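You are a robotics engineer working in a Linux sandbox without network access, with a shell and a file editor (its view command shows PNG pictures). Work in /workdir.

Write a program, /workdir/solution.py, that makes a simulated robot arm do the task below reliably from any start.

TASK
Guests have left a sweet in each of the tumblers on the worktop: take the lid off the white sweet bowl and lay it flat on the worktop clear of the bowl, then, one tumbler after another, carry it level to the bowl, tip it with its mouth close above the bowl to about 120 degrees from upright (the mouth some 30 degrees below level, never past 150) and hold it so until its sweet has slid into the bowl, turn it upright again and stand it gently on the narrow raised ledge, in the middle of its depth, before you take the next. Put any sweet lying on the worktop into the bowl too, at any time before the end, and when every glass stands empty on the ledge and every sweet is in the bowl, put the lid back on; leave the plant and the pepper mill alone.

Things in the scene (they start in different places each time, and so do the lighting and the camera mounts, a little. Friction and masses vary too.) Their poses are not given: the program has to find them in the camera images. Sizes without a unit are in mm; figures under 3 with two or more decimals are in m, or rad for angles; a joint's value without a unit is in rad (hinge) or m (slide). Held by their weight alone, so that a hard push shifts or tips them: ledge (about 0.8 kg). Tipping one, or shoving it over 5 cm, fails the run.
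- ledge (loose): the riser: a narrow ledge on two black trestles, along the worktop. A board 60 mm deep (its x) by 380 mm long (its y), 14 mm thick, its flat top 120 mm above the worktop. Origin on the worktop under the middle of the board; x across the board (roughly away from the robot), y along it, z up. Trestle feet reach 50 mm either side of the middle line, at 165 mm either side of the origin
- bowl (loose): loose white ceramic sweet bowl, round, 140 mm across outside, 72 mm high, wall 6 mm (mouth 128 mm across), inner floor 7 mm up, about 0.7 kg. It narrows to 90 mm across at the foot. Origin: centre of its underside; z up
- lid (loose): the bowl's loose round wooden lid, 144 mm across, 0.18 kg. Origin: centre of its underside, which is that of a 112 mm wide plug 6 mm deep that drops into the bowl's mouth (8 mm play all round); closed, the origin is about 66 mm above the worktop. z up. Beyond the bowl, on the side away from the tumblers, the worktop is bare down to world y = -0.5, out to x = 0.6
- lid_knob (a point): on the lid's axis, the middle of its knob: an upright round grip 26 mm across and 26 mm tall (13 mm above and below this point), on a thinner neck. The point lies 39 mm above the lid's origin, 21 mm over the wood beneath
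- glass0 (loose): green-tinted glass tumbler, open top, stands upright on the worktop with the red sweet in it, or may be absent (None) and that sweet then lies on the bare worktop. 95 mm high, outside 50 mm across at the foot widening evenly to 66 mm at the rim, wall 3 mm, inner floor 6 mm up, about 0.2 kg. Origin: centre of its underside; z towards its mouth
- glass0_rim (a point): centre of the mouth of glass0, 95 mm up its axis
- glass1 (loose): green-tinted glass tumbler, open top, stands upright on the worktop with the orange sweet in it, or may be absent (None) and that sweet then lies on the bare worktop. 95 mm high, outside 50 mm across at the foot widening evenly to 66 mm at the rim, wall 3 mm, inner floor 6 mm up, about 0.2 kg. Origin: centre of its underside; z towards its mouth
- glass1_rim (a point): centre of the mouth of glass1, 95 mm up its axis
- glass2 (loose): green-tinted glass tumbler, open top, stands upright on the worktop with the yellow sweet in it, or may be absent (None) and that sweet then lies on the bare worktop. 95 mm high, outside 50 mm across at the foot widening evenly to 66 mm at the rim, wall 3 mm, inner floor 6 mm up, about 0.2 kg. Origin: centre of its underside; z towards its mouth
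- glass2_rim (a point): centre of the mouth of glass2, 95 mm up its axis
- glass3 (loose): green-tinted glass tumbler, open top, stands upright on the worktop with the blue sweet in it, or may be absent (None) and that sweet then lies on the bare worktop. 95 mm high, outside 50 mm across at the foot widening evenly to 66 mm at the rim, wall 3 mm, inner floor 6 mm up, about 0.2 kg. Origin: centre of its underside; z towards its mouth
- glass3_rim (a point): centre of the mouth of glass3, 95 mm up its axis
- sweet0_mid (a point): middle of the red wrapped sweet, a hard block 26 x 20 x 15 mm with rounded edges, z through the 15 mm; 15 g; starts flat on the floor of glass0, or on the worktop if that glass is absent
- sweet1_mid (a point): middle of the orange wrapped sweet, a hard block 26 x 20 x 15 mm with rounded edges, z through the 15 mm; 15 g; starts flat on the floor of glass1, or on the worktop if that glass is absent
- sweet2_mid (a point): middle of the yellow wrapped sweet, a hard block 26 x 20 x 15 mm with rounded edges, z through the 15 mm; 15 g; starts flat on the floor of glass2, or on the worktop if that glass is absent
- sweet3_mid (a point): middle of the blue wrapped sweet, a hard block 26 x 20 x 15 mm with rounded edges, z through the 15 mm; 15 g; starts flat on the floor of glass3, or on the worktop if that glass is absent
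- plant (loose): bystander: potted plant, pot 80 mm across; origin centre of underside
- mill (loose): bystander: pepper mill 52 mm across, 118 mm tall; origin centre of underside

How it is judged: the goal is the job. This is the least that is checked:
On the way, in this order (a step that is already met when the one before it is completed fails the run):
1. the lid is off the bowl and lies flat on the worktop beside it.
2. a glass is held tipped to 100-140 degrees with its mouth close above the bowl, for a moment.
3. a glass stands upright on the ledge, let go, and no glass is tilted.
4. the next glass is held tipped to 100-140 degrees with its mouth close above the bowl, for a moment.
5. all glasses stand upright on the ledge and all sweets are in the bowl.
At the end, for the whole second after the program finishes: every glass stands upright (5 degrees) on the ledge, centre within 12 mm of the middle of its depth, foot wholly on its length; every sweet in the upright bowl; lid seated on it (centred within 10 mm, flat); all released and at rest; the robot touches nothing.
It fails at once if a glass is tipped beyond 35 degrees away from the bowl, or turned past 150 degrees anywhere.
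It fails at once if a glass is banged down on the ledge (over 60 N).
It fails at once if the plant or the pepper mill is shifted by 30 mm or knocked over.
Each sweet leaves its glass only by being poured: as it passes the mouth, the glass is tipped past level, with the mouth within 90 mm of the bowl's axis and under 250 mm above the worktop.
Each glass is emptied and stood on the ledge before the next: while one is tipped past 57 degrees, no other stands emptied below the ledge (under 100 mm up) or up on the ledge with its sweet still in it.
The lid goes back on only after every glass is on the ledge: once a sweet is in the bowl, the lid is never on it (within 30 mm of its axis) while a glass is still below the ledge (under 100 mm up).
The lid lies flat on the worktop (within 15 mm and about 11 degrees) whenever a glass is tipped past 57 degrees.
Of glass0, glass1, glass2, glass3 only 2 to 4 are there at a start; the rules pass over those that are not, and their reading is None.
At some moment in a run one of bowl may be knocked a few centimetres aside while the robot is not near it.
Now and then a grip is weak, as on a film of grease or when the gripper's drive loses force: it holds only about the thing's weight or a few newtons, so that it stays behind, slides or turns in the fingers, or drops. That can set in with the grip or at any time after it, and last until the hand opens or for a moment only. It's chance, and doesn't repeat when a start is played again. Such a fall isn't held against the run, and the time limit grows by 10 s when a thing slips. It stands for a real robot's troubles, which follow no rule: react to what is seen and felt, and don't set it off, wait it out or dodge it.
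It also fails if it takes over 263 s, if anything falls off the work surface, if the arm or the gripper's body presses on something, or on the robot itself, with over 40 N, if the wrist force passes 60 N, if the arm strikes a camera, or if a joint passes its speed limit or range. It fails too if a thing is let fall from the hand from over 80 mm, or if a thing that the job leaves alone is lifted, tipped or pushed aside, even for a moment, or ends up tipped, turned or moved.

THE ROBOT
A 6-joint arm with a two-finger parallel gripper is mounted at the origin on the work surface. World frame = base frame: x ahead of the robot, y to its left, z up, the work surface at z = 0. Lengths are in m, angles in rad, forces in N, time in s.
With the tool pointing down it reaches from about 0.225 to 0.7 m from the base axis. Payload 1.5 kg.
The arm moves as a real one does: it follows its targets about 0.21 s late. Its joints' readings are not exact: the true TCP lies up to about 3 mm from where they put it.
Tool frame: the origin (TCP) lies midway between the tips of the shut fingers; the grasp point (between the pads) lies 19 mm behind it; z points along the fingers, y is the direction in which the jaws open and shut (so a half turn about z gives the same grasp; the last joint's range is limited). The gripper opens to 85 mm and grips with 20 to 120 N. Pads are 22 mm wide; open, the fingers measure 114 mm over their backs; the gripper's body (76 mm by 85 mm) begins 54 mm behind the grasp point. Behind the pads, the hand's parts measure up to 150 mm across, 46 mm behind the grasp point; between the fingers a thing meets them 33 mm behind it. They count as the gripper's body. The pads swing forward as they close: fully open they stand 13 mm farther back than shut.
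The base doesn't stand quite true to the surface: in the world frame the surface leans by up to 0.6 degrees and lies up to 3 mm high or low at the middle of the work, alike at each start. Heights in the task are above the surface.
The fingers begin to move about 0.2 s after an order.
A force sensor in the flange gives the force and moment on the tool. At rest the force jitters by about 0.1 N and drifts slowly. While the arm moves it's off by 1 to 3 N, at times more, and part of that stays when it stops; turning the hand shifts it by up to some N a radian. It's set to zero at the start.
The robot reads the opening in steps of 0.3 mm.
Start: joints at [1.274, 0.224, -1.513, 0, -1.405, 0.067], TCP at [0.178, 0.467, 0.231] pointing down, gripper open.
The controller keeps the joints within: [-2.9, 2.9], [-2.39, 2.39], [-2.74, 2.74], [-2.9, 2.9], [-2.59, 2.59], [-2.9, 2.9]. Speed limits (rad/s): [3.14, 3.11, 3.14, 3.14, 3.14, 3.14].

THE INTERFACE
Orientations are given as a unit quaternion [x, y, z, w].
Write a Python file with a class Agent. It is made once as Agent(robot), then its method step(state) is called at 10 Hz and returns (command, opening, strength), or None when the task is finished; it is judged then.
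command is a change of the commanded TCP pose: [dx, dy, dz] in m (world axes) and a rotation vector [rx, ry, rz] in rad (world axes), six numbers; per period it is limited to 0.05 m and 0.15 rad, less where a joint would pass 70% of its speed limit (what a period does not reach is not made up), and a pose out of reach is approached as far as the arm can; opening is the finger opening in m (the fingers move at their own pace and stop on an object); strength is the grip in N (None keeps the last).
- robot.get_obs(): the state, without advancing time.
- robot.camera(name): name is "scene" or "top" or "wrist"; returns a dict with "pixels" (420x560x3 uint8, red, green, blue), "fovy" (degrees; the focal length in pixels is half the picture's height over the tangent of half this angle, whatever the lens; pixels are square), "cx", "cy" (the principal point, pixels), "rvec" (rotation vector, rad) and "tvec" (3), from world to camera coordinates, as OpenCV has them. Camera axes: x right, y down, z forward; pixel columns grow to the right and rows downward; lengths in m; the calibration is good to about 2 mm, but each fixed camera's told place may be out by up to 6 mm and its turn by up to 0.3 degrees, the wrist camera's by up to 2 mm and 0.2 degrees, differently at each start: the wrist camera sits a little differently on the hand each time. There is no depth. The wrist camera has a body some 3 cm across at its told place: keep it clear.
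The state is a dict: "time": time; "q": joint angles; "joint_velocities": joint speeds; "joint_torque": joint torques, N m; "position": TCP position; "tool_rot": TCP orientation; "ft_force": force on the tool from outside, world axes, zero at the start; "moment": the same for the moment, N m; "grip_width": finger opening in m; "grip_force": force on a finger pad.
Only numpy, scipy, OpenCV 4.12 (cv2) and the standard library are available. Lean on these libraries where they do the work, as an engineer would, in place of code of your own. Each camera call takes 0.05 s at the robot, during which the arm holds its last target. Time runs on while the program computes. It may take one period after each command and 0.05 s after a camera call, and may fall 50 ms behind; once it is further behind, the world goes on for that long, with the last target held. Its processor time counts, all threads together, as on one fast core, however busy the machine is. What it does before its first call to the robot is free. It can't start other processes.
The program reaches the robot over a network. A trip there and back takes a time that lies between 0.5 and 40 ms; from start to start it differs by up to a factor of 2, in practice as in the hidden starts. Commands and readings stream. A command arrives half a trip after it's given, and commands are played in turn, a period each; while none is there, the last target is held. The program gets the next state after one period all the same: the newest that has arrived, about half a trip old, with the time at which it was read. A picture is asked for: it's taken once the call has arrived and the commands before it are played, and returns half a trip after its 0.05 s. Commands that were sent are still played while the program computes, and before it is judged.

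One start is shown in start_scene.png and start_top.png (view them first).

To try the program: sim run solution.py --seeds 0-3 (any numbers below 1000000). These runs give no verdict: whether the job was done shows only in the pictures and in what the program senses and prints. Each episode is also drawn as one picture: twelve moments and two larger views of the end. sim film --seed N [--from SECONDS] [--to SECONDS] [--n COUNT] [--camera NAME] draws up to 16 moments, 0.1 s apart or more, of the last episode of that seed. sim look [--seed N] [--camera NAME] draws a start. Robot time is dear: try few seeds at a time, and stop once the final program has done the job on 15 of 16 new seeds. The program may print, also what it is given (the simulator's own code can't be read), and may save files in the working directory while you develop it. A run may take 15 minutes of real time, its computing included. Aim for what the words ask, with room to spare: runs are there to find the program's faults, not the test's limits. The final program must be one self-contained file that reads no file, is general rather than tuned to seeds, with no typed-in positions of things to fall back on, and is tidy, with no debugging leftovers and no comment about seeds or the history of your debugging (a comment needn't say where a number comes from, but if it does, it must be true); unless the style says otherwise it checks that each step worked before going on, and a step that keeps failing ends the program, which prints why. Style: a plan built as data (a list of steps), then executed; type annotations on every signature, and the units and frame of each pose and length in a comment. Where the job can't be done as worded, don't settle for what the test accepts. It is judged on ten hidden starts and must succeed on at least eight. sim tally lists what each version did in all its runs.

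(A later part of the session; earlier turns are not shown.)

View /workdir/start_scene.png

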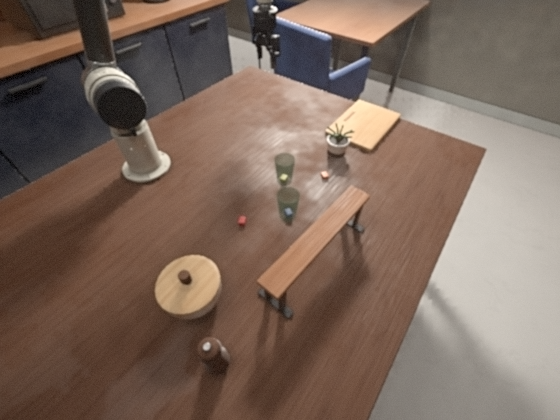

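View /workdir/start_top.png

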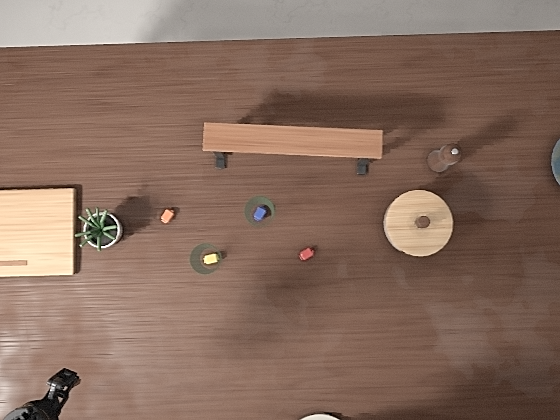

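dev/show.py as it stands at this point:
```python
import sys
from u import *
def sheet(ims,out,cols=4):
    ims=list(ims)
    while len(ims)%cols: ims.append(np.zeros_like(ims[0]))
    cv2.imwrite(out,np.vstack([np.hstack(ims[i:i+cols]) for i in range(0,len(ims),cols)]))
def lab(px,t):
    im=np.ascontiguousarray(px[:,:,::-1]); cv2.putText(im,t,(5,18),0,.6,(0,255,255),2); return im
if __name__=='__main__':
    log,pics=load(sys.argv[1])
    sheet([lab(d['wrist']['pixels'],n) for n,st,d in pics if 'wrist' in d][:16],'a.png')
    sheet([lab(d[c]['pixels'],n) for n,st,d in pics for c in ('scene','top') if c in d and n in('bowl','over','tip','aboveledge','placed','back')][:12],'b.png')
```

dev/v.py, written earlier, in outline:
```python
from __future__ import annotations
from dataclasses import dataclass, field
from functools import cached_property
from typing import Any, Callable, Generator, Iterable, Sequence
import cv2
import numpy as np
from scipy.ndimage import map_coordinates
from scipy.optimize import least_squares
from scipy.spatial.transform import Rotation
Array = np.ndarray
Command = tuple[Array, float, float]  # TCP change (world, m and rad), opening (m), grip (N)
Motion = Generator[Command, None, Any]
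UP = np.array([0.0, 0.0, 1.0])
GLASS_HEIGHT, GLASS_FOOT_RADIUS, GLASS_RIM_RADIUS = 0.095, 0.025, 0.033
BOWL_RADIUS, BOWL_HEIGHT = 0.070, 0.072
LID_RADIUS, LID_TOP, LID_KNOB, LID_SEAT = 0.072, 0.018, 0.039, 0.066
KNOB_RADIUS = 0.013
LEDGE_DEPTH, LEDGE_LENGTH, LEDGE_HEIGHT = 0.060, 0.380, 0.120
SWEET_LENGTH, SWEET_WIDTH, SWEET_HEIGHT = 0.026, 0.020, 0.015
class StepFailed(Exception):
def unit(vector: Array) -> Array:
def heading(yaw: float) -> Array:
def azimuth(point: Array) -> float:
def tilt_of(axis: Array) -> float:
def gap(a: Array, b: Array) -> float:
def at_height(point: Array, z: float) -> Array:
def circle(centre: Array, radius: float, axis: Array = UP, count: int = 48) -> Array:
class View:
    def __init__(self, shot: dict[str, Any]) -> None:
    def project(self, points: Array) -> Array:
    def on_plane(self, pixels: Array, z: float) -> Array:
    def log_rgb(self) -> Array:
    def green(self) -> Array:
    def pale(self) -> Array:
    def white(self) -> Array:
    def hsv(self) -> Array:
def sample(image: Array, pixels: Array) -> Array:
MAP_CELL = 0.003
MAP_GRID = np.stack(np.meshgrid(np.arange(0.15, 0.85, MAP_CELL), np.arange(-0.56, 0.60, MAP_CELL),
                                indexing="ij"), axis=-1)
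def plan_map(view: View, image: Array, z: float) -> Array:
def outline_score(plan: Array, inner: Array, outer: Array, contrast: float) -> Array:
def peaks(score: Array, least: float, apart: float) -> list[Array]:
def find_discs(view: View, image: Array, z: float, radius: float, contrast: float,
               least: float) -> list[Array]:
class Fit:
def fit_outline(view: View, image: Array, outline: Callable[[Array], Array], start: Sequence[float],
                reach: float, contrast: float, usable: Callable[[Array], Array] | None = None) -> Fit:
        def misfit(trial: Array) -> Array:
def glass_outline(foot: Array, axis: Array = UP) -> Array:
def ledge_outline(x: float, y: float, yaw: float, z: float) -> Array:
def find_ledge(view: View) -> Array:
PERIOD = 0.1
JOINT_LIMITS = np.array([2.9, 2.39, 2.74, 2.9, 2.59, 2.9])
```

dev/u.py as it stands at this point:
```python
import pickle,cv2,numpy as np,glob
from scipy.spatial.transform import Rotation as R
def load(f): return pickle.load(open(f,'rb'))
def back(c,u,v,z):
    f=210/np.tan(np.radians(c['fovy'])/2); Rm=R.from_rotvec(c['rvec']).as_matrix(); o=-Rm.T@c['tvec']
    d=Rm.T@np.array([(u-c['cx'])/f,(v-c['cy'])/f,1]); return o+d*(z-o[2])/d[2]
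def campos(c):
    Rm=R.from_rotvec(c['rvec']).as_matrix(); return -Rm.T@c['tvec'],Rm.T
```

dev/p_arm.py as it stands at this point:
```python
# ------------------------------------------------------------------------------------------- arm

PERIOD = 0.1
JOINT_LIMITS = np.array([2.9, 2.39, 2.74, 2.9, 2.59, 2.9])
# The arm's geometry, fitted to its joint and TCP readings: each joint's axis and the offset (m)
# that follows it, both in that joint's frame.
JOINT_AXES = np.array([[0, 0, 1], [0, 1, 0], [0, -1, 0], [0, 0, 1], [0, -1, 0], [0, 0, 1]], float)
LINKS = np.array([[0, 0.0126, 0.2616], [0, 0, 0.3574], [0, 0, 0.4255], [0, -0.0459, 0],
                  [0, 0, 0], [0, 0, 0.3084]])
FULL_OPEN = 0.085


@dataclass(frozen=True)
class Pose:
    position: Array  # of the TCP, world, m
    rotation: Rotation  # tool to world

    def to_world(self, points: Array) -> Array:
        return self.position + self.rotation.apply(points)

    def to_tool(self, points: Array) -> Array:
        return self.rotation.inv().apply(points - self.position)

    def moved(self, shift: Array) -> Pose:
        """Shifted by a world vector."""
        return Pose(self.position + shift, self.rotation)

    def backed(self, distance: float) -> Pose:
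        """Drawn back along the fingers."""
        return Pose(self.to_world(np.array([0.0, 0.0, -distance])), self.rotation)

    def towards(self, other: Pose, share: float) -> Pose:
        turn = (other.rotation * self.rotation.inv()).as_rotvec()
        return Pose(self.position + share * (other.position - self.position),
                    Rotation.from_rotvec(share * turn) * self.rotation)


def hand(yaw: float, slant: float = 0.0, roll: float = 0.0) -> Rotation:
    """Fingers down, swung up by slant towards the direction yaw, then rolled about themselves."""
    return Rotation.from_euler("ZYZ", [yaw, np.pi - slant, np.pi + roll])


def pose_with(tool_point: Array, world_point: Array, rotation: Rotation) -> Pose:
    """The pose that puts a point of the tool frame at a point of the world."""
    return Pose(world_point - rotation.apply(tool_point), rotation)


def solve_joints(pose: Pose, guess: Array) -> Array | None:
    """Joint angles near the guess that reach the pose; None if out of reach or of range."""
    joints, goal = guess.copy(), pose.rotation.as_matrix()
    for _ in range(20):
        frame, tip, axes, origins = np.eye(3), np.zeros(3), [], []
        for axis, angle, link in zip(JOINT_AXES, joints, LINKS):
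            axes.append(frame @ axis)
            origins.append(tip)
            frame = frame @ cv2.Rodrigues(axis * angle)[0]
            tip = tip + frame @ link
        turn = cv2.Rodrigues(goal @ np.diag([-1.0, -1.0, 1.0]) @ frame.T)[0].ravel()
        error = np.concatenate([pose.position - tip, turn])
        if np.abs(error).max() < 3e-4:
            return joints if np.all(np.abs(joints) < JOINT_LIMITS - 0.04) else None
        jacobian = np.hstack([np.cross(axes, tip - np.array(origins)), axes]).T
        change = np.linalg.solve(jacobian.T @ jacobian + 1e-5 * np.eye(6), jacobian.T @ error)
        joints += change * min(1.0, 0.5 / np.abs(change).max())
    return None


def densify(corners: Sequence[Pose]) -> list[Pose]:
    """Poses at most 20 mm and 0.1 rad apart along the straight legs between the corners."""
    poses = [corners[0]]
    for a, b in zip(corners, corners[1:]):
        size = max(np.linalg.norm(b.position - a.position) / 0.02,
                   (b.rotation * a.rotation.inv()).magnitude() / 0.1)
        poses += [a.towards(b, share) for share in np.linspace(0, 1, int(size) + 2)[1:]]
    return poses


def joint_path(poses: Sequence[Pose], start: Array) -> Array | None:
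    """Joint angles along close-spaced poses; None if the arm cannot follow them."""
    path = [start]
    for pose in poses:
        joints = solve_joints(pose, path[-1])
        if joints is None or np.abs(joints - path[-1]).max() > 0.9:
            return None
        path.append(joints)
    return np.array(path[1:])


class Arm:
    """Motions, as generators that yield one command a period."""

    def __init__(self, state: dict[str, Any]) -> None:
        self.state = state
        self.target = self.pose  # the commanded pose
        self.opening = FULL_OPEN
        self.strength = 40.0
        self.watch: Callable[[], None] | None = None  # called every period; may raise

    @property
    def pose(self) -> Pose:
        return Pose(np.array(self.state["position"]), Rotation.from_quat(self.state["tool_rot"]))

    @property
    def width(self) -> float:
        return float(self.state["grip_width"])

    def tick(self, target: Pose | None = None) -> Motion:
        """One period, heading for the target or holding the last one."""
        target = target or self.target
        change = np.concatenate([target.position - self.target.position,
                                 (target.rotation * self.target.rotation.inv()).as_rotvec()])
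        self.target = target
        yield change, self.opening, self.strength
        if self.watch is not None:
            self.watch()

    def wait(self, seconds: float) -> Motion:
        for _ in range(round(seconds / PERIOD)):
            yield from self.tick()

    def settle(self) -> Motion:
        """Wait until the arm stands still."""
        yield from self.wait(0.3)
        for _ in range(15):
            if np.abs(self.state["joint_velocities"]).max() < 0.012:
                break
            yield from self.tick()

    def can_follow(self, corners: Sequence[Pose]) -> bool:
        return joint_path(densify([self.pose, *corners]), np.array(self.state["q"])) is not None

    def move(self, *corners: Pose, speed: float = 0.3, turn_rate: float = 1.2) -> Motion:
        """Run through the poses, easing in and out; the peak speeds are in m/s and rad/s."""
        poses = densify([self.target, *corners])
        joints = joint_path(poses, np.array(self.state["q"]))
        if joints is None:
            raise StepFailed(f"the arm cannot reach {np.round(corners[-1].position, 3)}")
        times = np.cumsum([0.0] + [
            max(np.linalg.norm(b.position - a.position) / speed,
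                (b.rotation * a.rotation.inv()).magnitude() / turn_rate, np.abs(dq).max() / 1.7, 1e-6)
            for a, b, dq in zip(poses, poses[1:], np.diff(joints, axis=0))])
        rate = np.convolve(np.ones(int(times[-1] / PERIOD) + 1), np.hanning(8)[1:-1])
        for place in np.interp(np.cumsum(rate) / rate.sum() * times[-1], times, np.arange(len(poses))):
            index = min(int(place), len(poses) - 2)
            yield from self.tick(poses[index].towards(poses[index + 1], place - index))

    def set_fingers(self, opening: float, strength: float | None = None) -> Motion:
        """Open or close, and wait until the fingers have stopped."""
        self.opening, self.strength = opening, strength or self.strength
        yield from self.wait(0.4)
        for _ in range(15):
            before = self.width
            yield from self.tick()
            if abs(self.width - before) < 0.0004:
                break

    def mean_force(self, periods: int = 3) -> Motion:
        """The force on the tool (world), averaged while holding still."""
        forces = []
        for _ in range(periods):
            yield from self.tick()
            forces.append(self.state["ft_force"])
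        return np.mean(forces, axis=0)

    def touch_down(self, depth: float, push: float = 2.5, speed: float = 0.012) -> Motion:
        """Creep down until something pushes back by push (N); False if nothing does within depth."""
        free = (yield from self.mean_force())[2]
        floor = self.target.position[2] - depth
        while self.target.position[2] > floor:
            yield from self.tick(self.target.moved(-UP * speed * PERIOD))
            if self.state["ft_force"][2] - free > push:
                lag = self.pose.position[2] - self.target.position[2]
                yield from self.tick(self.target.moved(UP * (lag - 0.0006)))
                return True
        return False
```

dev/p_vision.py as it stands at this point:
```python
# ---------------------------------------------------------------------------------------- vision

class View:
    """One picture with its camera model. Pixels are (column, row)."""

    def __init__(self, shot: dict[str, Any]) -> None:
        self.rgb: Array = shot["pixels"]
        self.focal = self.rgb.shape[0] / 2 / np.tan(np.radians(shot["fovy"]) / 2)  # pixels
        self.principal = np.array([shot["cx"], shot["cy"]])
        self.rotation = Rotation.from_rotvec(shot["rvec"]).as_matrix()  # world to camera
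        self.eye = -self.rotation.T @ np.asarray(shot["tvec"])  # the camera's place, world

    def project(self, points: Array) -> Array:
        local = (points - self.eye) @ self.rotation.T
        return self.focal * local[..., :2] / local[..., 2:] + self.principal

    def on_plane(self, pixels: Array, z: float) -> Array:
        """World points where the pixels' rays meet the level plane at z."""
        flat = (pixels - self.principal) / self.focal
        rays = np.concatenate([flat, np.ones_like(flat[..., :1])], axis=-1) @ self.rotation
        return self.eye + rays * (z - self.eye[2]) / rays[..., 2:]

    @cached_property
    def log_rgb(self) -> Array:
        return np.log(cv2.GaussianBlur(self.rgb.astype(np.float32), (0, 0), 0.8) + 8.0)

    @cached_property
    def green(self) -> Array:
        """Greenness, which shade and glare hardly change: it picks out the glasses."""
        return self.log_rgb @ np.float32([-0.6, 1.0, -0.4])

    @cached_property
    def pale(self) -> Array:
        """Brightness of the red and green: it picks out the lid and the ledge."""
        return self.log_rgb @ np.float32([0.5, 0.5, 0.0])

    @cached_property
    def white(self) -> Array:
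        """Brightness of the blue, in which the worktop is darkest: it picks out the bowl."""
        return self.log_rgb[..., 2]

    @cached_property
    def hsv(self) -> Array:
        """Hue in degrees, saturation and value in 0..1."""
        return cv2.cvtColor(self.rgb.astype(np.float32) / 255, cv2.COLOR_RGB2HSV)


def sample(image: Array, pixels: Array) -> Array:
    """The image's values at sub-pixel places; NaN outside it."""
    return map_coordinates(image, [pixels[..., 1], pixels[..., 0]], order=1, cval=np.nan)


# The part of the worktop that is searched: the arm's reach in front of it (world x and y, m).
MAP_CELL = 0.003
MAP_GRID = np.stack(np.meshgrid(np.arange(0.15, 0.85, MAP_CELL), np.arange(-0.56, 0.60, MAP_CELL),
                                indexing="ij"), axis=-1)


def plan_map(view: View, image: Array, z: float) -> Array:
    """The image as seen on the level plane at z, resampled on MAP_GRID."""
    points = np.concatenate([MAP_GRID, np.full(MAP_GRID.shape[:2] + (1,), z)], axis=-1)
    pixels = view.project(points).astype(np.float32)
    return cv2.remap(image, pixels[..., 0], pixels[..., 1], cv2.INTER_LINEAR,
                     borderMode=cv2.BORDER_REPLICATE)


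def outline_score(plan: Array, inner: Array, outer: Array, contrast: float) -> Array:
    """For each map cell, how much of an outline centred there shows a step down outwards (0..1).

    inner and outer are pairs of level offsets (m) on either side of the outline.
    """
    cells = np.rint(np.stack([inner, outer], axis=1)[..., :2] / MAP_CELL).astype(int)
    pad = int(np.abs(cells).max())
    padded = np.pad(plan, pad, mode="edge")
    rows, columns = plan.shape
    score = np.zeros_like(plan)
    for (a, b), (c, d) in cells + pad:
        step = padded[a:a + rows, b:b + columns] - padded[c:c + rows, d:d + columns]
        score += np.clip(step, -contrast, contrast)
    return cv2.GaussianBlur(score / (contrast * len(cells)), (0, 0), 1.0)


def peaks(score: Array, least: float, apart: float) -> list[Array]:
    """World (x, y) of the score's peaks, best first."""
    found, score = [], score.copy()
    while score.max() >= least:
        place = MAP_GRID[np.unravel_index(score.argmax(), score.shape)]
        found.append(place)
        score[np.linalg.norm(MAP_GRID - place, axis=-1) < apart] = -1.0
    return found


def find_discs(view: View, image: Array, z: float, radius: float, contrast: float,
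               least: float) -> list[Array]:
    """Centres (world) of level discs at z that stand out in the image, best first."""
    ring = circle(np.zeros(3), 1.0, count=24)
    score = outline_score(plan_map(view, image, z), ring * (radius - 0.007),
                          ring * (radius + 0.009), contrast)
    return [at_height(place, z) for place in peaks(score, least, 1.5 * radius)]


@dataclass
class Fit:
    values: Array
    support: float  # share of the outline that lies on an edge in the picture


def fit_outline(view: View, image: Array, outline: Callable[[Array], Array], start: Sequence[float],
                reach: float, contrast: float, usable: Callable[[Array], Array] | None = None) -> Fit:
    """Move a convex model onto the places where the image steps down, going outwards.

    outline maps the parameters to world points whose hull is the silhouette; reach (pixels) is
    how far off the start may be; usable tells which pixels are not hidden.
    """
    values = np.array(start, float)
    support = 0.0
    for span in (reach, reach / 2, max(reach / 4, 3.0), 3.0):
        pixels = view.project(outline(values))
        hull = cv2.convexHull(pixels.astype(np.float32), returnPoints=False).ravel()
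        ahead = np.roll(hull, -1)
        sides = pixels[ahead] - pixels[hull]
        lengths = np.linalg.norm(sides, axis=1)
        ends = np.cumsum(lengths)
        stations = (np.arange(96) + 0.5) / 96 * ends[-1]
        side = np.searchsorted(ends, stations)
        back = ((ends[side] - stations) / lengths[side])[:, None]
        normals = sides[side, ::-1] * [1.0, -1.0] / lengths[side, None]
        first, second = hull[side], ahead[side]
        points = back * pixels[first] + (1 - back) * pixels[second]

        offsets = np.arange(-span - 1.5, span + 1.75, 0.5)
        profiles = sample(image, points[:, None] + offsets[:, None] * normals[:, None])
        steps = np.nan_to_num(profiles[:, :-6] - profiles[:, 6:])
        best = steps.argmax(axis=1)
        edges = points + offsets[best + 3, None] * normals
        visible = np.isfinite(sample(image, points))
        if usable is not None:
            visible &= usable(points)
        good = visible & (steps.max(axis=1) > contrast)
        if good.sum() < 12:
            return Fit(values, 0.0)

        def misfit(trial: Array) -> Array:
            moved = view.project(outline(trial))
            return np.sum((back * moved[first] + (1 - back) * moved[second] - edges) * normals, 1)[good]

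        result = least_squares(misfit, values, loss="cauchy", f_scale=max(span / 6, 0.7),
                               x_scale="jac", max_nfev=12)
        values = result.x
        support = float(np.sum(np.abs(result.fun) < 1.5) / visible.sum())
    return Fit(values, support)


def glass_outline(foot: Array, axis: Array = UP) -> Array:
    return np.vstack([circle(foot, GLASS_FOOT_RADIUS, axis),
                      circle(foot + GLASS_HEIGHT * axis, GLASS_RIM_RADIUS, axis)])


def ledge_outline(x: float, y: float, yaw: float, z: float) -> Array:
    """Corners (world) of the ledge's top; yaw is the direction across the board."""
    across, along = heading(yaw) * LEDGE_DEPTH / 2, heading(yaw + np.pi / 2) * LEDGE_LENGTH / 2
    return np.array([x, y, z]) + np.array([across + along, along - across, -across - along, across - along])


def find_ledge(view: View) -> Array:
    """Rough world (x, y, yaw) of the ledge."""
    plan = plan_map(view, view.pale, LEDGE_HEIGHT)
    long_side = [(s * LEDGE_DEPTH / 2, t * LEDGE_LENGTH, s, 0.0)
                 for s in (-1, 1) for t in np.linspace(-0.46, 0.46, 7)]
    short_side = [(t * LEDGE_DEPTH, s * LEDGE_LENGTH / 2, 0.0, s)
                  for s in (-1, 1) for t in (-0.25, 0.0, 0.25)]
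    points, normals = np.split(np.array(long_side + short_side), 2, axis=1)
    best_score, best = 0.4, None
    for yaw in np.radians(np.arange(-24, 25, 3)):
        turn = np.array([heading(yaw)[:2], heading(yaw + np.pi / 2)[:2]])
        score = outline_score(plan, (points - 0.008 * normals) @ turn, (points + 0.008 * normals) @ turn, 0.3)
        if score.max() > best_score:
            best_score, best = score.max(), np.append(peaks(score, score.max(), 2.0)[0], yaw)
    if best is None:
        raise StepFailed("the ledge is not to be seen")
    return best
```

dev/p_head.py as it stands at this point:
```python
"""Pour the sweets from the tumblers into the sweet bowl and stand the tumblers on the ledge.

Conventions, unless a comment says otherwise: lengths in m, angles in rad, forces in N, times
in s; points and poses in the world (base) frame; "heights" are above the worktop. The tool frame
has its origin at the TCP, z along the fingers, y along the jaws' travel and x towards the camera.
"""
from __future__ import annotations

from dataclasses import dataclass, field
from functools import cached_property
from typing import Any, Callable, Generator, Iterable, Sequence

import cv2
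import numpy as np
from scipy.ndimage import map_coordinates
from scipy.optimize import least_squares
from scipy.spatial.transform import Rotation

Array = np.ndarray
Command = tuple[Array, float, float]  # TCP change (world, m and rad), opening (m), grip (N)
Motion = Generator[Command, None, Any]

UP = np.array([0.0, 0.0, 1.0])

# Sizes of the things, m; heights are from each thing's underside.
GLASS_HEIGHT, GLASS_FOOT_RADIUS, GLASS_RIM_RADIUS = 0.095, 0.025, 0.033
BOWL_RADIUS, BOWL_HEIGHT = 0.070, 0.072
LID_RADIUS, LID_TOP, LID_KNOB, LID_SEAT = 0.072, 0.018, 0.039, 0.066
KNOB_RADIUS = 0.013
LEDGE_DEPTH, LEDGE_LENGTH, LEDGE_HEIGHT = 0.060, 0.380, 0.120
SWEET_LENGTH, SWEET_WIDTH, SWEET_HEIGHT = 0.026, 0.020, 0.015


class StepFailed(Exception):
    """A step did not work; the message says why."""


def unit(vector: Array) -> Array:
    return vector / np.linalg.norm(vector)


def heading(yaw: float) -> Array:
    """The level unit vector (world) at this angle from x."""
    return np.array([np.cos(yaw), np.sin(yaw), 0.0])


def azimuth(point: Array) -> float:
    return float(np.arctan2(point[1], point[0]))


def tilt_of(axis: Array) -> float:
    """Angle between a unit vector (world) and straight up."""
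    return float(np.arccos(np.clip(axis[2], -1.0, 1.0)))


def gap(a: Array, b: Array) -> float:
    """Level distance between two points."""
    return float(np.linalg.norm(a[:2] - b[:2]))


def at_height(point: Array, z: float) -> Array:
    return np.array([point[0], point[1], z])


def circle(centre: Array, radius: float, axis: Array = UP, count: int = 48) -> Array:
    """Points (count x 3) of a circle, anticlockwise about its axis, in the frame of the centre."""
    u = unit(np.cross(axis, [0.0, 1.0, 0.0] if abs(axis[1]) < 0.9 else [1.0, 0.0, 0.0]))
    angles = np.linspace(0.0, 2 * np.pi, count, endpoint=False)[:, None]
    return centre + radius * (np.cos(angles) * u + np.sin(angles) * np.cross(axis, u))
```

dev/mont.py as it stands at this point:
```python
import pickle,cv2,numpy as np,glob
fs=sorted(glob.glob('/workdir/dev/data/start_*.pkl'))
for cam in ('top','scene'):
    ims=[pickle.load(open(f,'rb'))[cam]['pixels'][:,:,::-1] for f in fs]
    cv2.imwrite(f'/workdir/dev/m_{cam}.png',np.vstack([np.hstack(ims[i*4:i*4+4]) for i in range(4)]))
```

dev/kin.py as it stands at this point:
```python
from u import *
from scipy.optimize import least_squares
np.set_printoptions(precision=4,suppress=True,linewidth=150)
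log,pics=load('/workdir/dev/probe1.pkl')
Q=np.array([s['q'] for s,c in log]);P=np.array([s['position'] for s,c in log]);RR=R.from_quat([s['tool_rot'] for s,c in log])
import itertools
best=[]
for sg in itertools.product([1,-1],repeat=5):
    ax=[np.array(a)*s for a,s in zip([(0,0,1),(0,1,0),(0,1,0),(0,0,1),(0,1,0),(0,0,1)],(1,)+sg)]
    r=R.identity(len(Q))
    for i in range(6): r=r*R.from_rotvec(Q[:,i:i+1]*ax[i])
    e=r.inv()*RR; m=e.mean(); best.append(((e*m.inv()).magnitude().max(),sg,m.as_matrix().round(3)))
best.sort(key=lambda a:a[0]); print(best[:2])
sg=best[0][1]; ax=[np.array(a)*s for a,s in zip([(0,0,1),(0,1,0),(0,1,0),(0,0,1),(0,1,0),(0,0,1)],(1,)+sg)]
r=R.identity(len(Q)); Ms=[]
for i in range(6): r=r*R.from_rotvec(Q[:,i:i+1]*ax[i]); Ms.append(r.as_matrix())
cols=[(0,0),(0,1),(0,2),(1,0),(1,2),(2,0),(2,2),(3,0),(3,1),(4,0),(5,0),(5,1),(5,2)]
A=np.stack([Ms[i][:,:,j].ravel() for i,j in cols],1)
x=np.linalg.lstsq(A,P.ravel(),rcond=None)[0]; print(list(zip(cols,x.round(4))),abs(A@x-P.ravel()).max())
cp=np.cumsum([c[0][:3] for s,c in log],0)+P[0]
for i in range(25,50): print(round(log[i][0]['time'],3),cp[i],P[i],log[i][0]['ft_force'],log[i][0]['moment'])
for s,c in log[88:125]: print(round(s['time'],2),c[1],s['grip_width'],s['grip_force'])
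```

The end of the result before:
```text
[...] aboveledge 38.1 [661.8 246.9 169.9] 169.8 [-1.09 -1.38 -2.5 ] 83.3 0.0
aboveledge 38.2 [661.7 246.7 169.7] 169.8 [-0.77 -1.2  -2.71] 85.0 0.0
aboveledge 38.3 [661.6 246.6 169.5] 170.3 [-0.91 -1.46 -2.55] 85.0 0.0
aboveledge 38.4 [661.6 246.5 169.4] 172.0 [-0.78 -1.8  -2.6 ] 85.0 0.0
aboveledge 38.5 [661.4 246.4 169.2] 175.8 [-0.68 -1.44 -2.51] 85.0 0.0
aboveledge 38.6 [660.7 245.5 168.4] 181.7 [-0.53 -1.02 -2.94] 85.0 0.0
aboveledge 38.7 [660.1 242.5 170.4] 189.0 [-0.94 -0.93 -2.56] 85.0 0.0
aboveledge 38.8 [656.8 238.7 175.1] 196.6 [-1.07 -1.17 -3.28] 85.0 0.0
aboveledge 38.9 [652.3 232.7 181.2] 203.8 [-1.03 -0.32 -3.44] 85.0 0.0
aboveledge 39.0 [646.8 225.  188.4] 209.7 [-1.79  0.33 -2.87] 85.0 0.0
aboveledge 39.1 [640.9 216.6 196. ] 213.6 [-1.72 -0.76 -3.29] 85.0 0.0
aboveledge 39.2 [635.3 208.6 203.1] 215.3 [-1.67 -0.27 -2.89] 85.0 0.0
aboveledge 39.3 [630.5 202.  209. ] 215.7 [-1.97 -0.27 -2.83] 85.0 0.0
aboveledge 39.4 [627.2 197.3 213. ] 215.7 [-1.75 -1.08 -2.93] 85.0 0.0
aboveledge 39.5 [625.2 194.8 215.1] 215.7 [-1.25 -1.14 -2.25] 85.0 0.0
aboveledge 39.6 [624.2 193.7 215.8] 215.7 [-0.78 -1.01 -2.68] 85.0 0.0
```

```bash
cd /workdir/dev; cat > t4.py <<'E'
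from show import *
from v import *
log,pics=load('e1.pkl')
ims=[]
for n,st,d in pics:
    if n in('lift','over','tip','back','aboveledge','pre','placed') and len(ims)<12:
        v=View(d['wrist']); g=np.clip((v.green+.15)/.7*255,0,255).astype(np.uint8)
        im=lab(np.dstack([g]*3),n)
        if n not in('pre','placed'):
            P=Pose(st['position'],R.from_quat(st['tool_rot'])); ax=hand(0,np.radians(55)).inv().apply(UP); foot=np.array([0,0,-.018])-ax*.062
            for c in (circle(foot+ax*.006,.0225,ax),circle(foot+ax*.095,.033,ax),circle(foot,.025,ax)):
                for p in v.project(P.to_world(c)): cv2.circle(im,tuple(np.rint(p).astype(int)),1,(0,0,255),-1)
        ims.append(im[100:,130:430])
        if n in ('over','tip'):
            h=v.hsv; m=(h[...,1]>.3)&((h[...,0]<10)|(h[...,0]>340)); print(n,m.sum(),np.median(h[m],0))
sheet(ims,'a.png',6)
E
python3 t4.py
```

View /workdir/dev/a.png

```text
over 1680 [0.49180314 0.5411764  0.9882353 ]
tip 5623 [0.         0.49999976 0.2901961 ]
over 31 [6.666644   0.36363605 0.09411765]
tip 1915 [0.         0.4999924  0.01176471]
```

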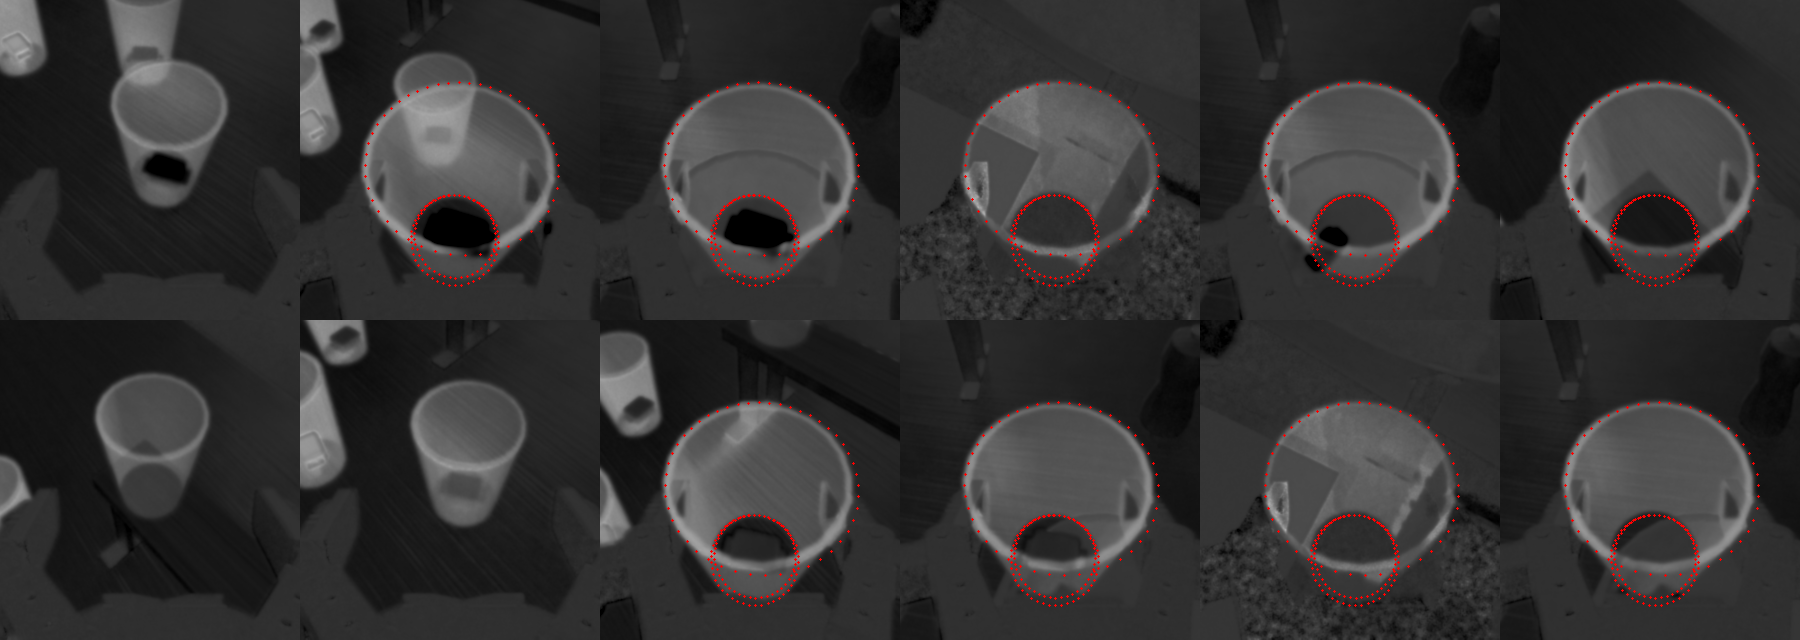

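```bash
cd /workdir/dev; python3 - <<'E'
s=open('p_vision.py').read()
a=s.index('@dataclass\nclass Fit'); 
s=s[:a]+'''@dataclass
class Fit:
    values: Array
    support: float  # share of the first outline that lies on an edge in the picture


def hull_stations(pixels: Array, count: int) -> tuple[Array, Array]:
    """Evenly spaced stations on the pixels' hull: their weights on the pixels, and outward normals."""
    hull = cv2.convexHull(pixels.astype(np.float32), returnPoints=False).ravel()
    ahead = np.roll(hull, -1)
    sides = pixels[ahead] - pixels[hull]
    lengths = np.linalg.norm(sides, axis=1) + 1e-9
    ends = np.cumsum(lengths)
    stations = (np.arange(count) + 0.5) / count * ends[-1]
    side = np.searchsorted(ends, stations)
    weights = np.zeros((count, len(pixels)))
    weights[np.arange(count), hull[side]] = (ends[side] - stations) / lengths[side]
    weights[np.arange(count), ahead[side]] = 1 - weights.sum(axis=1)
    return weights, sides[side, ::-1] * [1.0, -1.0] / lengths[side, None]


def fit_outlines(view: View, image: Array, model: Callable[[Array], list[Outline]],
                 start: Sequence[float], reach: float, contrast: float) -> Fit:
    """Move a model onto the edges in the image; reach (m) is how far off the start may be."""
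    count = 80
    values, support = np.array(start, float), 0.0
    reach *= view.focal / np.linalg.norm(model(values)[0][0].mean(axis=0) - view.eye)
    for span in np.maximum([reach, reach / 2, reach / 4, 0.0], 3.0):
        outlines = model(values)
        pixels = [view.project(points) for points, _ in outlines]
        stations = [hull_stations(each, count) for each in pixels]
        weights = block_diag(*[each for each, _ in stations])
        normals = np.vstack([each for _, each in stations])
        signs = np.repeat([sign for _, sign in outlines], count)[:, None]
        points = weights @ np.vstack(pixels)

        offsets = np.arange(-span - 1.5, span + 1.75, 0.5)
        profiles = sample(image, points[:, None] + offsets[:, None] * normals[:, None])
        steps = signs * np.nan_to_num(profiles[:, :-6] - profiles[:, 6:])
        edges = points + offsets[steps.argmax(axis=1) + 3, None] * normals
        good = steps.max(axis=1) > contrast
        if good.sum() < 12:
            return Fit(values, 0.0)

        def misfit(trial: Array) -> Array:
            moved = weights @ view.project(np.vstack([points for points, _ in model(trial)]))
            return np.sum((moved - edges) * normals, axis=1) * good

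        result = least_squares(misfit, values, loss="cauchy", f_scale=max(span / 6, 0.7),
                               x_scale="jac", max_nfev=8)
        values, support = result.x, float(np.mean((good & (np.abs(result.fun) < 1.6))[:count]))
    return Fit(values, support)


def glass_silhouette(foot: Array, axis: Array = UP) -> list[Outline]:
    return [(np.vstack([circle(foot, GLASS_FOOT_RADIUS, axis),
                        circle(foot + GLASS_HEIGHT * axis, GLASS_RIM_RADIUS, axis)]), 1)]


def glass_rim(foot: Array, axis: Array) -> Array:
    return circle(foot + GLASS_HEIGHT * axis, GLASS_RIM_RADIUS, axis)


def glass_floor(foot: Array, axis: Array) -> Array:
    return circle(foot + 0.006 * axis, 0.0225, axis)


def glass_close_up(foot: Array, axis: Array = UP) -> list[Outline]:
    """Rim, silhouette and the clear floor, as the wrist camera sees them."""
    return [(glass_rim(foot, axis), 1), *glass_silhouette(foot, axis), (glass_floor(foot, axis), -1)]


def lid_outlines(origin: Array, axis: Array = UP) -> list[Outline]:
    """The pale disc and its dark knob."""
    disc = [circle(origin + h * axis, LID_RADIUS, axis) for h in (BOWL_HEIGHT - LID_SEAT, LID_TOP)]
    knob = [circle(origin + (LID_KNOB + h) * axis, KNOB_RADIUS, axis, 24) for h in (-0.013, 0.013)]
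    return [(np.vstack(disc), 1), (np.vstack(knob), -1)]


def bowl_outline(origin: Array) -> list[Outline]:
    return [(circle(origin + BOWL_HEIGHT * UP, BOWL_RADIUS), 1)]


def ledge_outline(ledge: Array) -> list[Outline]:
    """The top of the board; ledge is its world x, y and the direction across it."""
    across, along = heading(ledge[2]) * LEDGE_DEPTH / 2, heading(ledge[2] + np.pi / 2) * LEDGE_LENGTH / 2
    corners = np.array([across + along, along - across, -across - along, across - along])
    return [(at_height(ledge, LEDGE_HEIGHT) + corners, 1)]


'''+s[s.index('def find_ledge'):]+'''@dataclass
class Sweet:
    colour: str
    position: Array  # world, m
    yaw: float  # direction of its length, world


def hue_mask(hue: Array, colour: str) -> Array:
    low, high = SWEET_HUES[colour]
    return (hue - low) % 360 < high - low


def find_sweets(view: View) -> list[Sweet]:
    """Sweet-sized patches at worktop height whose colour differs from their surroundings."""
    window = 2 * int(0.04 * view.focal / view.eye[2]) + 1
    difference = view.rgb.astype(np.float32) - cv2.medianBlur(view.rgb, window)
    strength = np.linalg.norm(difference - difference.mean(axis=2, keepdims=True), axis=2)
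    mask = cv2.morphologyEx(np.uint8(strength > 26), cv2.MORPH_OPEN, np.ones((3, 3)))
    count, labels, stats, _ = cv2.connectedComponentsWithStats(mask)
    sweets = []
    for label in np.flatnonzero(stats[:, cv2.CC_STAT_AREA] > 20):
        if label == 0:
            continue
        rows, columns = np.nonzero(labels == label)
        points = view.on_plane(np.column_stack([columns, rows]), 0.8 * SWEET_HEIGHT)[:, :2]
        sides = cv2.minAreaRect(np.float32(points * 1000))[1]
        shares = {colour: hue_mask(view.hsv[rows, columns, 0], colour).mean() for colour in SWEET_HUES}
        colour = max(shares, key=shares.get)
        vivid = np.median(view.hsv[rows, columns, 1] * view.hsv[rows, columns, 2])
        if 10 < min(sides) < 32 and 15 < max(sides) < 42 and shares[colour] > 0.4 and vivid > 0.17:
            length = np.linalg.eigh(np.cov(points.T))[1][:, 1]
            sweets.append(Sweet(colour, at_height(points.mean(axis=0), 0.0), azimuth(length)))
    return sweets


def colour_shares(view: View, outline: Array) -> dict[str, float]:
    """How much of the area within the outline (world points) shows each sweet's colour."""
    region = np.zeros(view.rgb.shape[:2], np.uint8)
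    cv2.fillConvexPoly(region, cv2.convexHull(np.int32(np.rint(view.project(outline)))), 1)
    hue, saturation, value = view.hsv[region > 0].T
    vivid = (saturation > 0.27) & (value > 0.1)
    return {colour: float(np.sum(vivid & hue_mask(hue, colour)) / max(len(hue), 1)) for colour in SWEET_HUES}


'''
s=s.replace('''        """Brightness of the blue, in which the worktop is darkest: it picks out the bowl."""
        return self.log_rgb[..., 2]''','''        """Brightness less brownness: it picks out the bowl."""
        return self.log_rgb @ np.float32([-1.0, 0.0, 2.0])''').replace("count, labels, stats, _","_, labels, stats, _")
open('p_vision.py','w').write(s)
s=open('p_head.py').read()
s=s.replace("from scipy.ndimage","from scipy.linalg import block_diag\nfrom scipy.ndimage").replace("Motion = Generator[Command, None, Any]\n","""Motion = Generator[Command, None, Any]
# World points whose hull is an edge in the picture; +1 if it is brighter inside, -1 if darker.
Outline = tuple[Array, int]
""").replace("SWEET_LENGTH, SWEET_WIDTH, SWEET_HEIGHT = 0.026, 0.020, 0.015\n","""SWEET_HEIGHT = 0.015
SWEET_HUES = {"red": (-25, 11), "orange": (11, 33), "yellow": (33, 72), "blue": (195, 260)}  # degrees
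""").replace("import cached_property","import cached_property, partial")
s=s.replace('''    u = unit(np.cross(axis, [0.0, 1.0, 0.0] if abs(axis[1]) < 0.9 else [1.0, 0.0, 0.0]))
    angles = np.linspace(0.0, 2 * np.pi, count, endpoint=False)[:, None]
    return centre + radius * (np.cos(angles) * u + np.sin(angles) * np.cross(axis, u))
''','''    angles = np.arange(count)[:, None] * (2 * np.pi / count)
    x, y, _ = swing(axis).T
    return centre + radius * (np.cos(angles) * x + np.sin(angles) * y)
''').replace('''def circle(''','''def swing(axis: Array) -> Array:
    """Matrix of the shortest turn that takes z to the unit vector."""
    normal = np.array([-axis[1], axis[0], 0.0])
    return cv2.Rodrigues(normal * np.arctan2(np.hypot(*axis[:2]), axis[2]) / max(np.hypot(*axis[:2]), 1e-12))[0]


def circle(''')
open('p_head.py','w').write(s)
E
cat p_head.py p_vision.py p_arm.py > v.py; cat > t5.py <<'E'
from u import *
from v import *
import time
np.set_printoptions(precision=4,suppress=True,linewidth=170)
for f in sorted(glob.glob('data/start_*.pkl')):
    d=load(f); v=View(d['top']); t=time.time()
    print(f[-6:-4],[(s.colour,*s.position[:2].round(2).tolist()) for s in find_sweets(v)],round(time.time()-t,3))
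for p in load('probe1.pkl')[1][:3]: print(find_sweets(View(p['wrist'])))
log,pics=load('e1.pkl')
for n,st,d in pics:
    P=Pose(st['position'],R.from_quat(st['tool_rot']))
    if n in('grip','lift','over','tip','back','aboveledge'):
        v=View(d['wrist'])
        def m(p):
            ax=np.array([np.sin(p[3]),0,-np.cos(p[3])]); return glass_close_up(P.to_world(p[:3]-ax*.062),P.rotation.apply(ax))
        t=time.time(); F=fit_outlines(v,v.green,m,[0,0,-.018,np.radians(55)],.006,.025); t=time.time()-t
        F2=fit_outlines(v,v.green,m,[-.008,0,-.012,np.radians(65)],.008,.025)
        print(n,F.values[:3]*1000,np.degrees(F.values[3]).round(1),F.support,round(t,3),np.degrees(F2.values[3]).round(1),F2.support,np.round(list(colour_shares(v,m(F.values)[2][0]).values()),2),np.round(list(colour_shares(v,m(F.values)[0][0]).values()),2))
    if n in('lid','lidgrip','lidlow'):
        v=View(d['wrist']); o=P.to_world(np.array([0,0,.027])) if n!='lid' else np.array([.447,-.2,.066])
        print(n,o,fit_outlines(v,v.pale,lambda p:lid_outlines(p[:3],unit(np.array([p[3],p[4],1]))),[*o,0,0],.015,.1),fit_outlines(v,v.pale,lid_outlines,o,.015,.1))
    if n in('bowl','lift','over','back','aboveledge','placed'):
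        for c in d:
            if c=='wrist' and n!='bowl': continue
            v=View(d[c]); ds=find_discs(v,v.white,.072,.07,.4,.35)
            print('     ',n,c,[(lambda F:(F.values.round(4).tolist(),F.support))(fit_outlines(v,v.white,lambda p:bowl_outline(at_height(p,0)),o[:2],.01,.2)) for o in ds if gap(o,np.array([.45,-.21]))<.09])
E
python3 t5.py
```

```text
00 [('orange', 0.7, -0.15), ('blue', 0.55, 0.12), ('red', 0.54, 0.33), ('orange', 0.46, 0.01), ('yellow', 0.43, 0.22)] 0.037
01 [('yellow', 0.67, -0.6), ('yellow', 0.6, -0.6), ('yellow', 0.55, 0.13), ('blue', 0.53, 0.35), ('orange', 0.44, 0.03), ('red', 0.44, 0.23)] 0.029
02 [('orange', 0.54, 0.35), ('blue', 0.51, 0.13), ('yellow', 0.44, 0.24), ('red', 0.43, 0.03)] 0.03
03 [('red', 0.54, 0.33), ('orange', 0.53, 0.12), ('blue', 0.44, 0.02), ('yellow', 0.42, 0.24)] 0.028
04 [('yellow', 0.54, 0.13), ('red', 0.53, 0.33), ('orange', 0.45, 0.25), ('blue', 0.43, 0.03)] 0.027
05 [('yellow', 0.54, 0.33), ('blue', 0.51, 0.1), ('orange', 0.44, 0.22), ('red', 0.42, 0.03)] 0.027
06 [('yellow', 0.65, -0.6), ('yellow', 0.59, -0.59), ('orange', 0.54, 0.35), ('red', 0.53, 0.12), ('blue', 0.44, 0.04), ('yellow', 0.44, 0.23)] 0.029
07 [('blue', 0.54, 0.12), ('red', 0.52, 0.33), ('orange', 0.43, 0.22), ('yellow', 0.43, 0.02)] 0.028
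08 [('yellow', 0.66, -0.61), ('yellow', 0.59, -0.6), ('red', 0.52, 0.12), ('blue', 0.51, 0.32), ('yellow', 0.46, 0.22), ('orange', 0.43, 0.01)] 0.033
09 [('yellow', 0.66, -0.6), ('yellow', 0.6, -0.59), ('orange', 0.55, 0.34), ('red', 0.53, 0.13), ('yellow', 0.44, 0.24), ('blue', 0.44, 0.03)] 0.03
10 [('yellow', 0.53, 0.12), ('orange', 0.52, 0.33), ('red', 0.45, 0.22), ('blue', 0.44, 0.01)] 0.028
11 [('yellow', 0.66, -0.6), ('yellow', 0.59, -0.6), ('yellow', 0.53, 0.32), ('red', 0.52, 0.13), ('orange', 0.44, 0.03), ('blue', 0.43, 0.24)] 0.031
12 [('yellow', 0.59, -0.59), ('yellow', 0.53, 0.13), ('orange', 0.52, 0.35), ('blue', 0.45, 0.24), ('red', 0.43, 0.02)] 0.029
13 [('blue', 0.54, 0.35), ('red', 0.54, 0.11), ('yellow', 0.44, 0.02), ('orange', 0.43, 0.24)] 0.028
14 [('blue', 0.53, 0.32), ('yellow', 0.52, 0.13), ('red', 0.45, 0.03), ('orange', 0.44, 0.25)] 0.029
15 [('red', 0.54, 0.34), ('blue', 0.53, 0.11), ('orange', 0.44, 0.04), ('yellow', 0.44, 0.25)] 0.027
[Sweet(colour='red', position=array([0.4339, 0.2264, 0.    ]), yaw=-2.934599161029178), Sweet(colour='yellow', position=array([0.5479, 0.123 , 0.    ]), yaw=1.9363269771196658), Sweet(colour='orange', position=array([0.4377, 0.0212, 0.    ]), yaw=-3.006778673298745)]
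[Sweet(colour='red', position=array([0.4319, 0.232 , 0.    ]), yaw=-3.0887830180192326), Sweet(colour='orange', position=array([0.4359, 0.0208, 0.    ]), yaw=-3.008847265803119), Sweet(colour='orange', position=array([ 0.1799, -0.2743,  0.    ]), yaw=2.761124294385319)]
[Sweet(colour='orange', position=array([0.4327, 0.0219, 0.    ]), yaw=-3.0206104610751487), Sweet(colour='orange', position=array([ 0.0313, -0.1035,  0.    ]), yaw=1.0439625020153596), Sweet(colour='orange', position=array([ 0.0257, -0.3668,  0.    ]), yaw=2.6455631190608306), Sweet(colour='orange', position=array([-0.0275,  0.0846,  0.    ]), yaw=2.551386424948357)]
lid [ 0.447 -0.2    0.066] Fit(values=array([ 0.4503, -0.2113,  0.0651, -0.0087,  0.0037]), support=1.0) Fit(values=array([ 0.4501, -0.2113,  0.0651]), support=1.0)
lidgrip [ 0.4507 -0.2112  0.0668] Fit(values=array([ 0.4512, -0.2105,  0.0655, -0.0153,  0.0192]), support=0.775) Fit(values=array([ 0.4512, -0.21  ,  0.066 ]), support=0.625)
lidlow [ 0.4106 -0.4203  0.0134] Fit(values=array([ 0.4112, -0.4193,  0.0123, -0.0245,  0.0187]), support=0.775) Fit(values=array([ 0.4111, -0.4189,  0.0131]), support=0.55)
      bowl wrist [([0.4506, -0.2114], 0.5875)]
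      bowl scene [([0.4511, -0.2115], 0.75)]
      bowl top [([0.4487, -0.1998], 0.65)]
grip [ -0.2723  -1.0939 -18.1351] 55.4 0.7875 0.034 59.5 0.6 [0.37 0.08 0.01 0.  ] [0.08 0.01 0.   0.  ]
lift [ -0.3559  -1.2085 -17.8806] 55.3 0.8875 0.031 55.3 0.8875 [0.36 0.08 0.01 0.  ] [0.07 0.01 0.   0.  ]
      lift scene [([0.4511, -0.2117], 0.7375)]
over [ -0.4588  -1.0295 -17.7343] 55.4 0.875 0.032 55.4 0.875 [0.31 0.05 0.01 0.  ] [0.06 0.01 0.   0.  ]
      over scene [([0.4523, -0.2119], 0.6875)]
      over top [([0.4493, -0.2001], 0.85)]
tip [  0.1929  -0.746  -17.1905] 53.6 0.9375 0.032 53.6 0.9375 [0. 0. 0. 0.] [0. 0. 0. 0.]
back [  0.2961  -1.125  -17.5844] 53.8 0.8625 0.029 53.8 0.8625 [0.06 0.03 0.02 0.  ] [0.01 0.01 0.   0.  ]
      back scene [([0.4519, -0.2118], 0.6875)]
      back top [([0.4493, -0.2001], 0.85)]
aboveledge [  0.1249  -1.1072 -17.0906] 53.6 0.875 0.03 53.6 0.8625 [0.   0.67 0.15 0.  ] [0.   0.14 0.06 0.  ]
      aboveledge scene [([0.4512, -0.2116], 0.7625)]
      aboveledge top [([0.4485, -0.2018], 0.9875)]
      placed scene [([0.4217, -0.2487], 0.7375)]
      placed top [([0.4198, -0.2394], 0.85)]
grip [ -0.7329  -1.2594 -16.2736] 55.8 0.975 0.03 55.8 0.975 [0.   0.   0.   0.33] [0.   0.   0.   0.07]
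lift [ -0.7929  -1.1456 -15.9787] 55.6 0.9125 0.031 55.7 0.9125 [0.   0.   0.   0.37] [0.   0.   0.   0.08]
      lift scene [([0.4217, -0.2485], 0.7375)]
over [ -0.8317  -1.0048 -15.7576] 55.5 0.9375 0.03 55.5 0.9375 [0.   0.   0.   0.34] [0.   0.   0.   0.07]
      over scene [([0.4229, -0.2491], 0.65)]
      over top [([0.4212, -0.2385], 0.5625)]
tip [ -0.2     -0.7424 -15.1591] 54.0 0.8875 0.03 54.0 0.8875 [0. 0. 0. 0.] [0. 0. 0. 0.]
back [ -0.0749  -1.131  -15.4809] 53.9 0.925 0.026 53.9 0.925 [0. 0. 0. 0.] [0. 0. 0. 0.]
      back scene [([0.4231, -0.2492], 0.65)]
      back top [([0.4214, -0.2377], 0.6)]
aboveledge [ -0.2866  -1.129  -15.0575] 53.6 0.825 0.033 53.6 0.8875 [0.   0.61 0.11 0.  ] [0.   0.13 0.12 0.  ]
      aboveledge scene [([0.4216, -0.2486], 0.7375)]
      aboveledge top [([0.4198, -0.2394], 0.8625)]
      placed scene [([0.4217, -0.2486], 0.7375)]
      placed top [([0.4196, -0.2397], 0.9375)]
```

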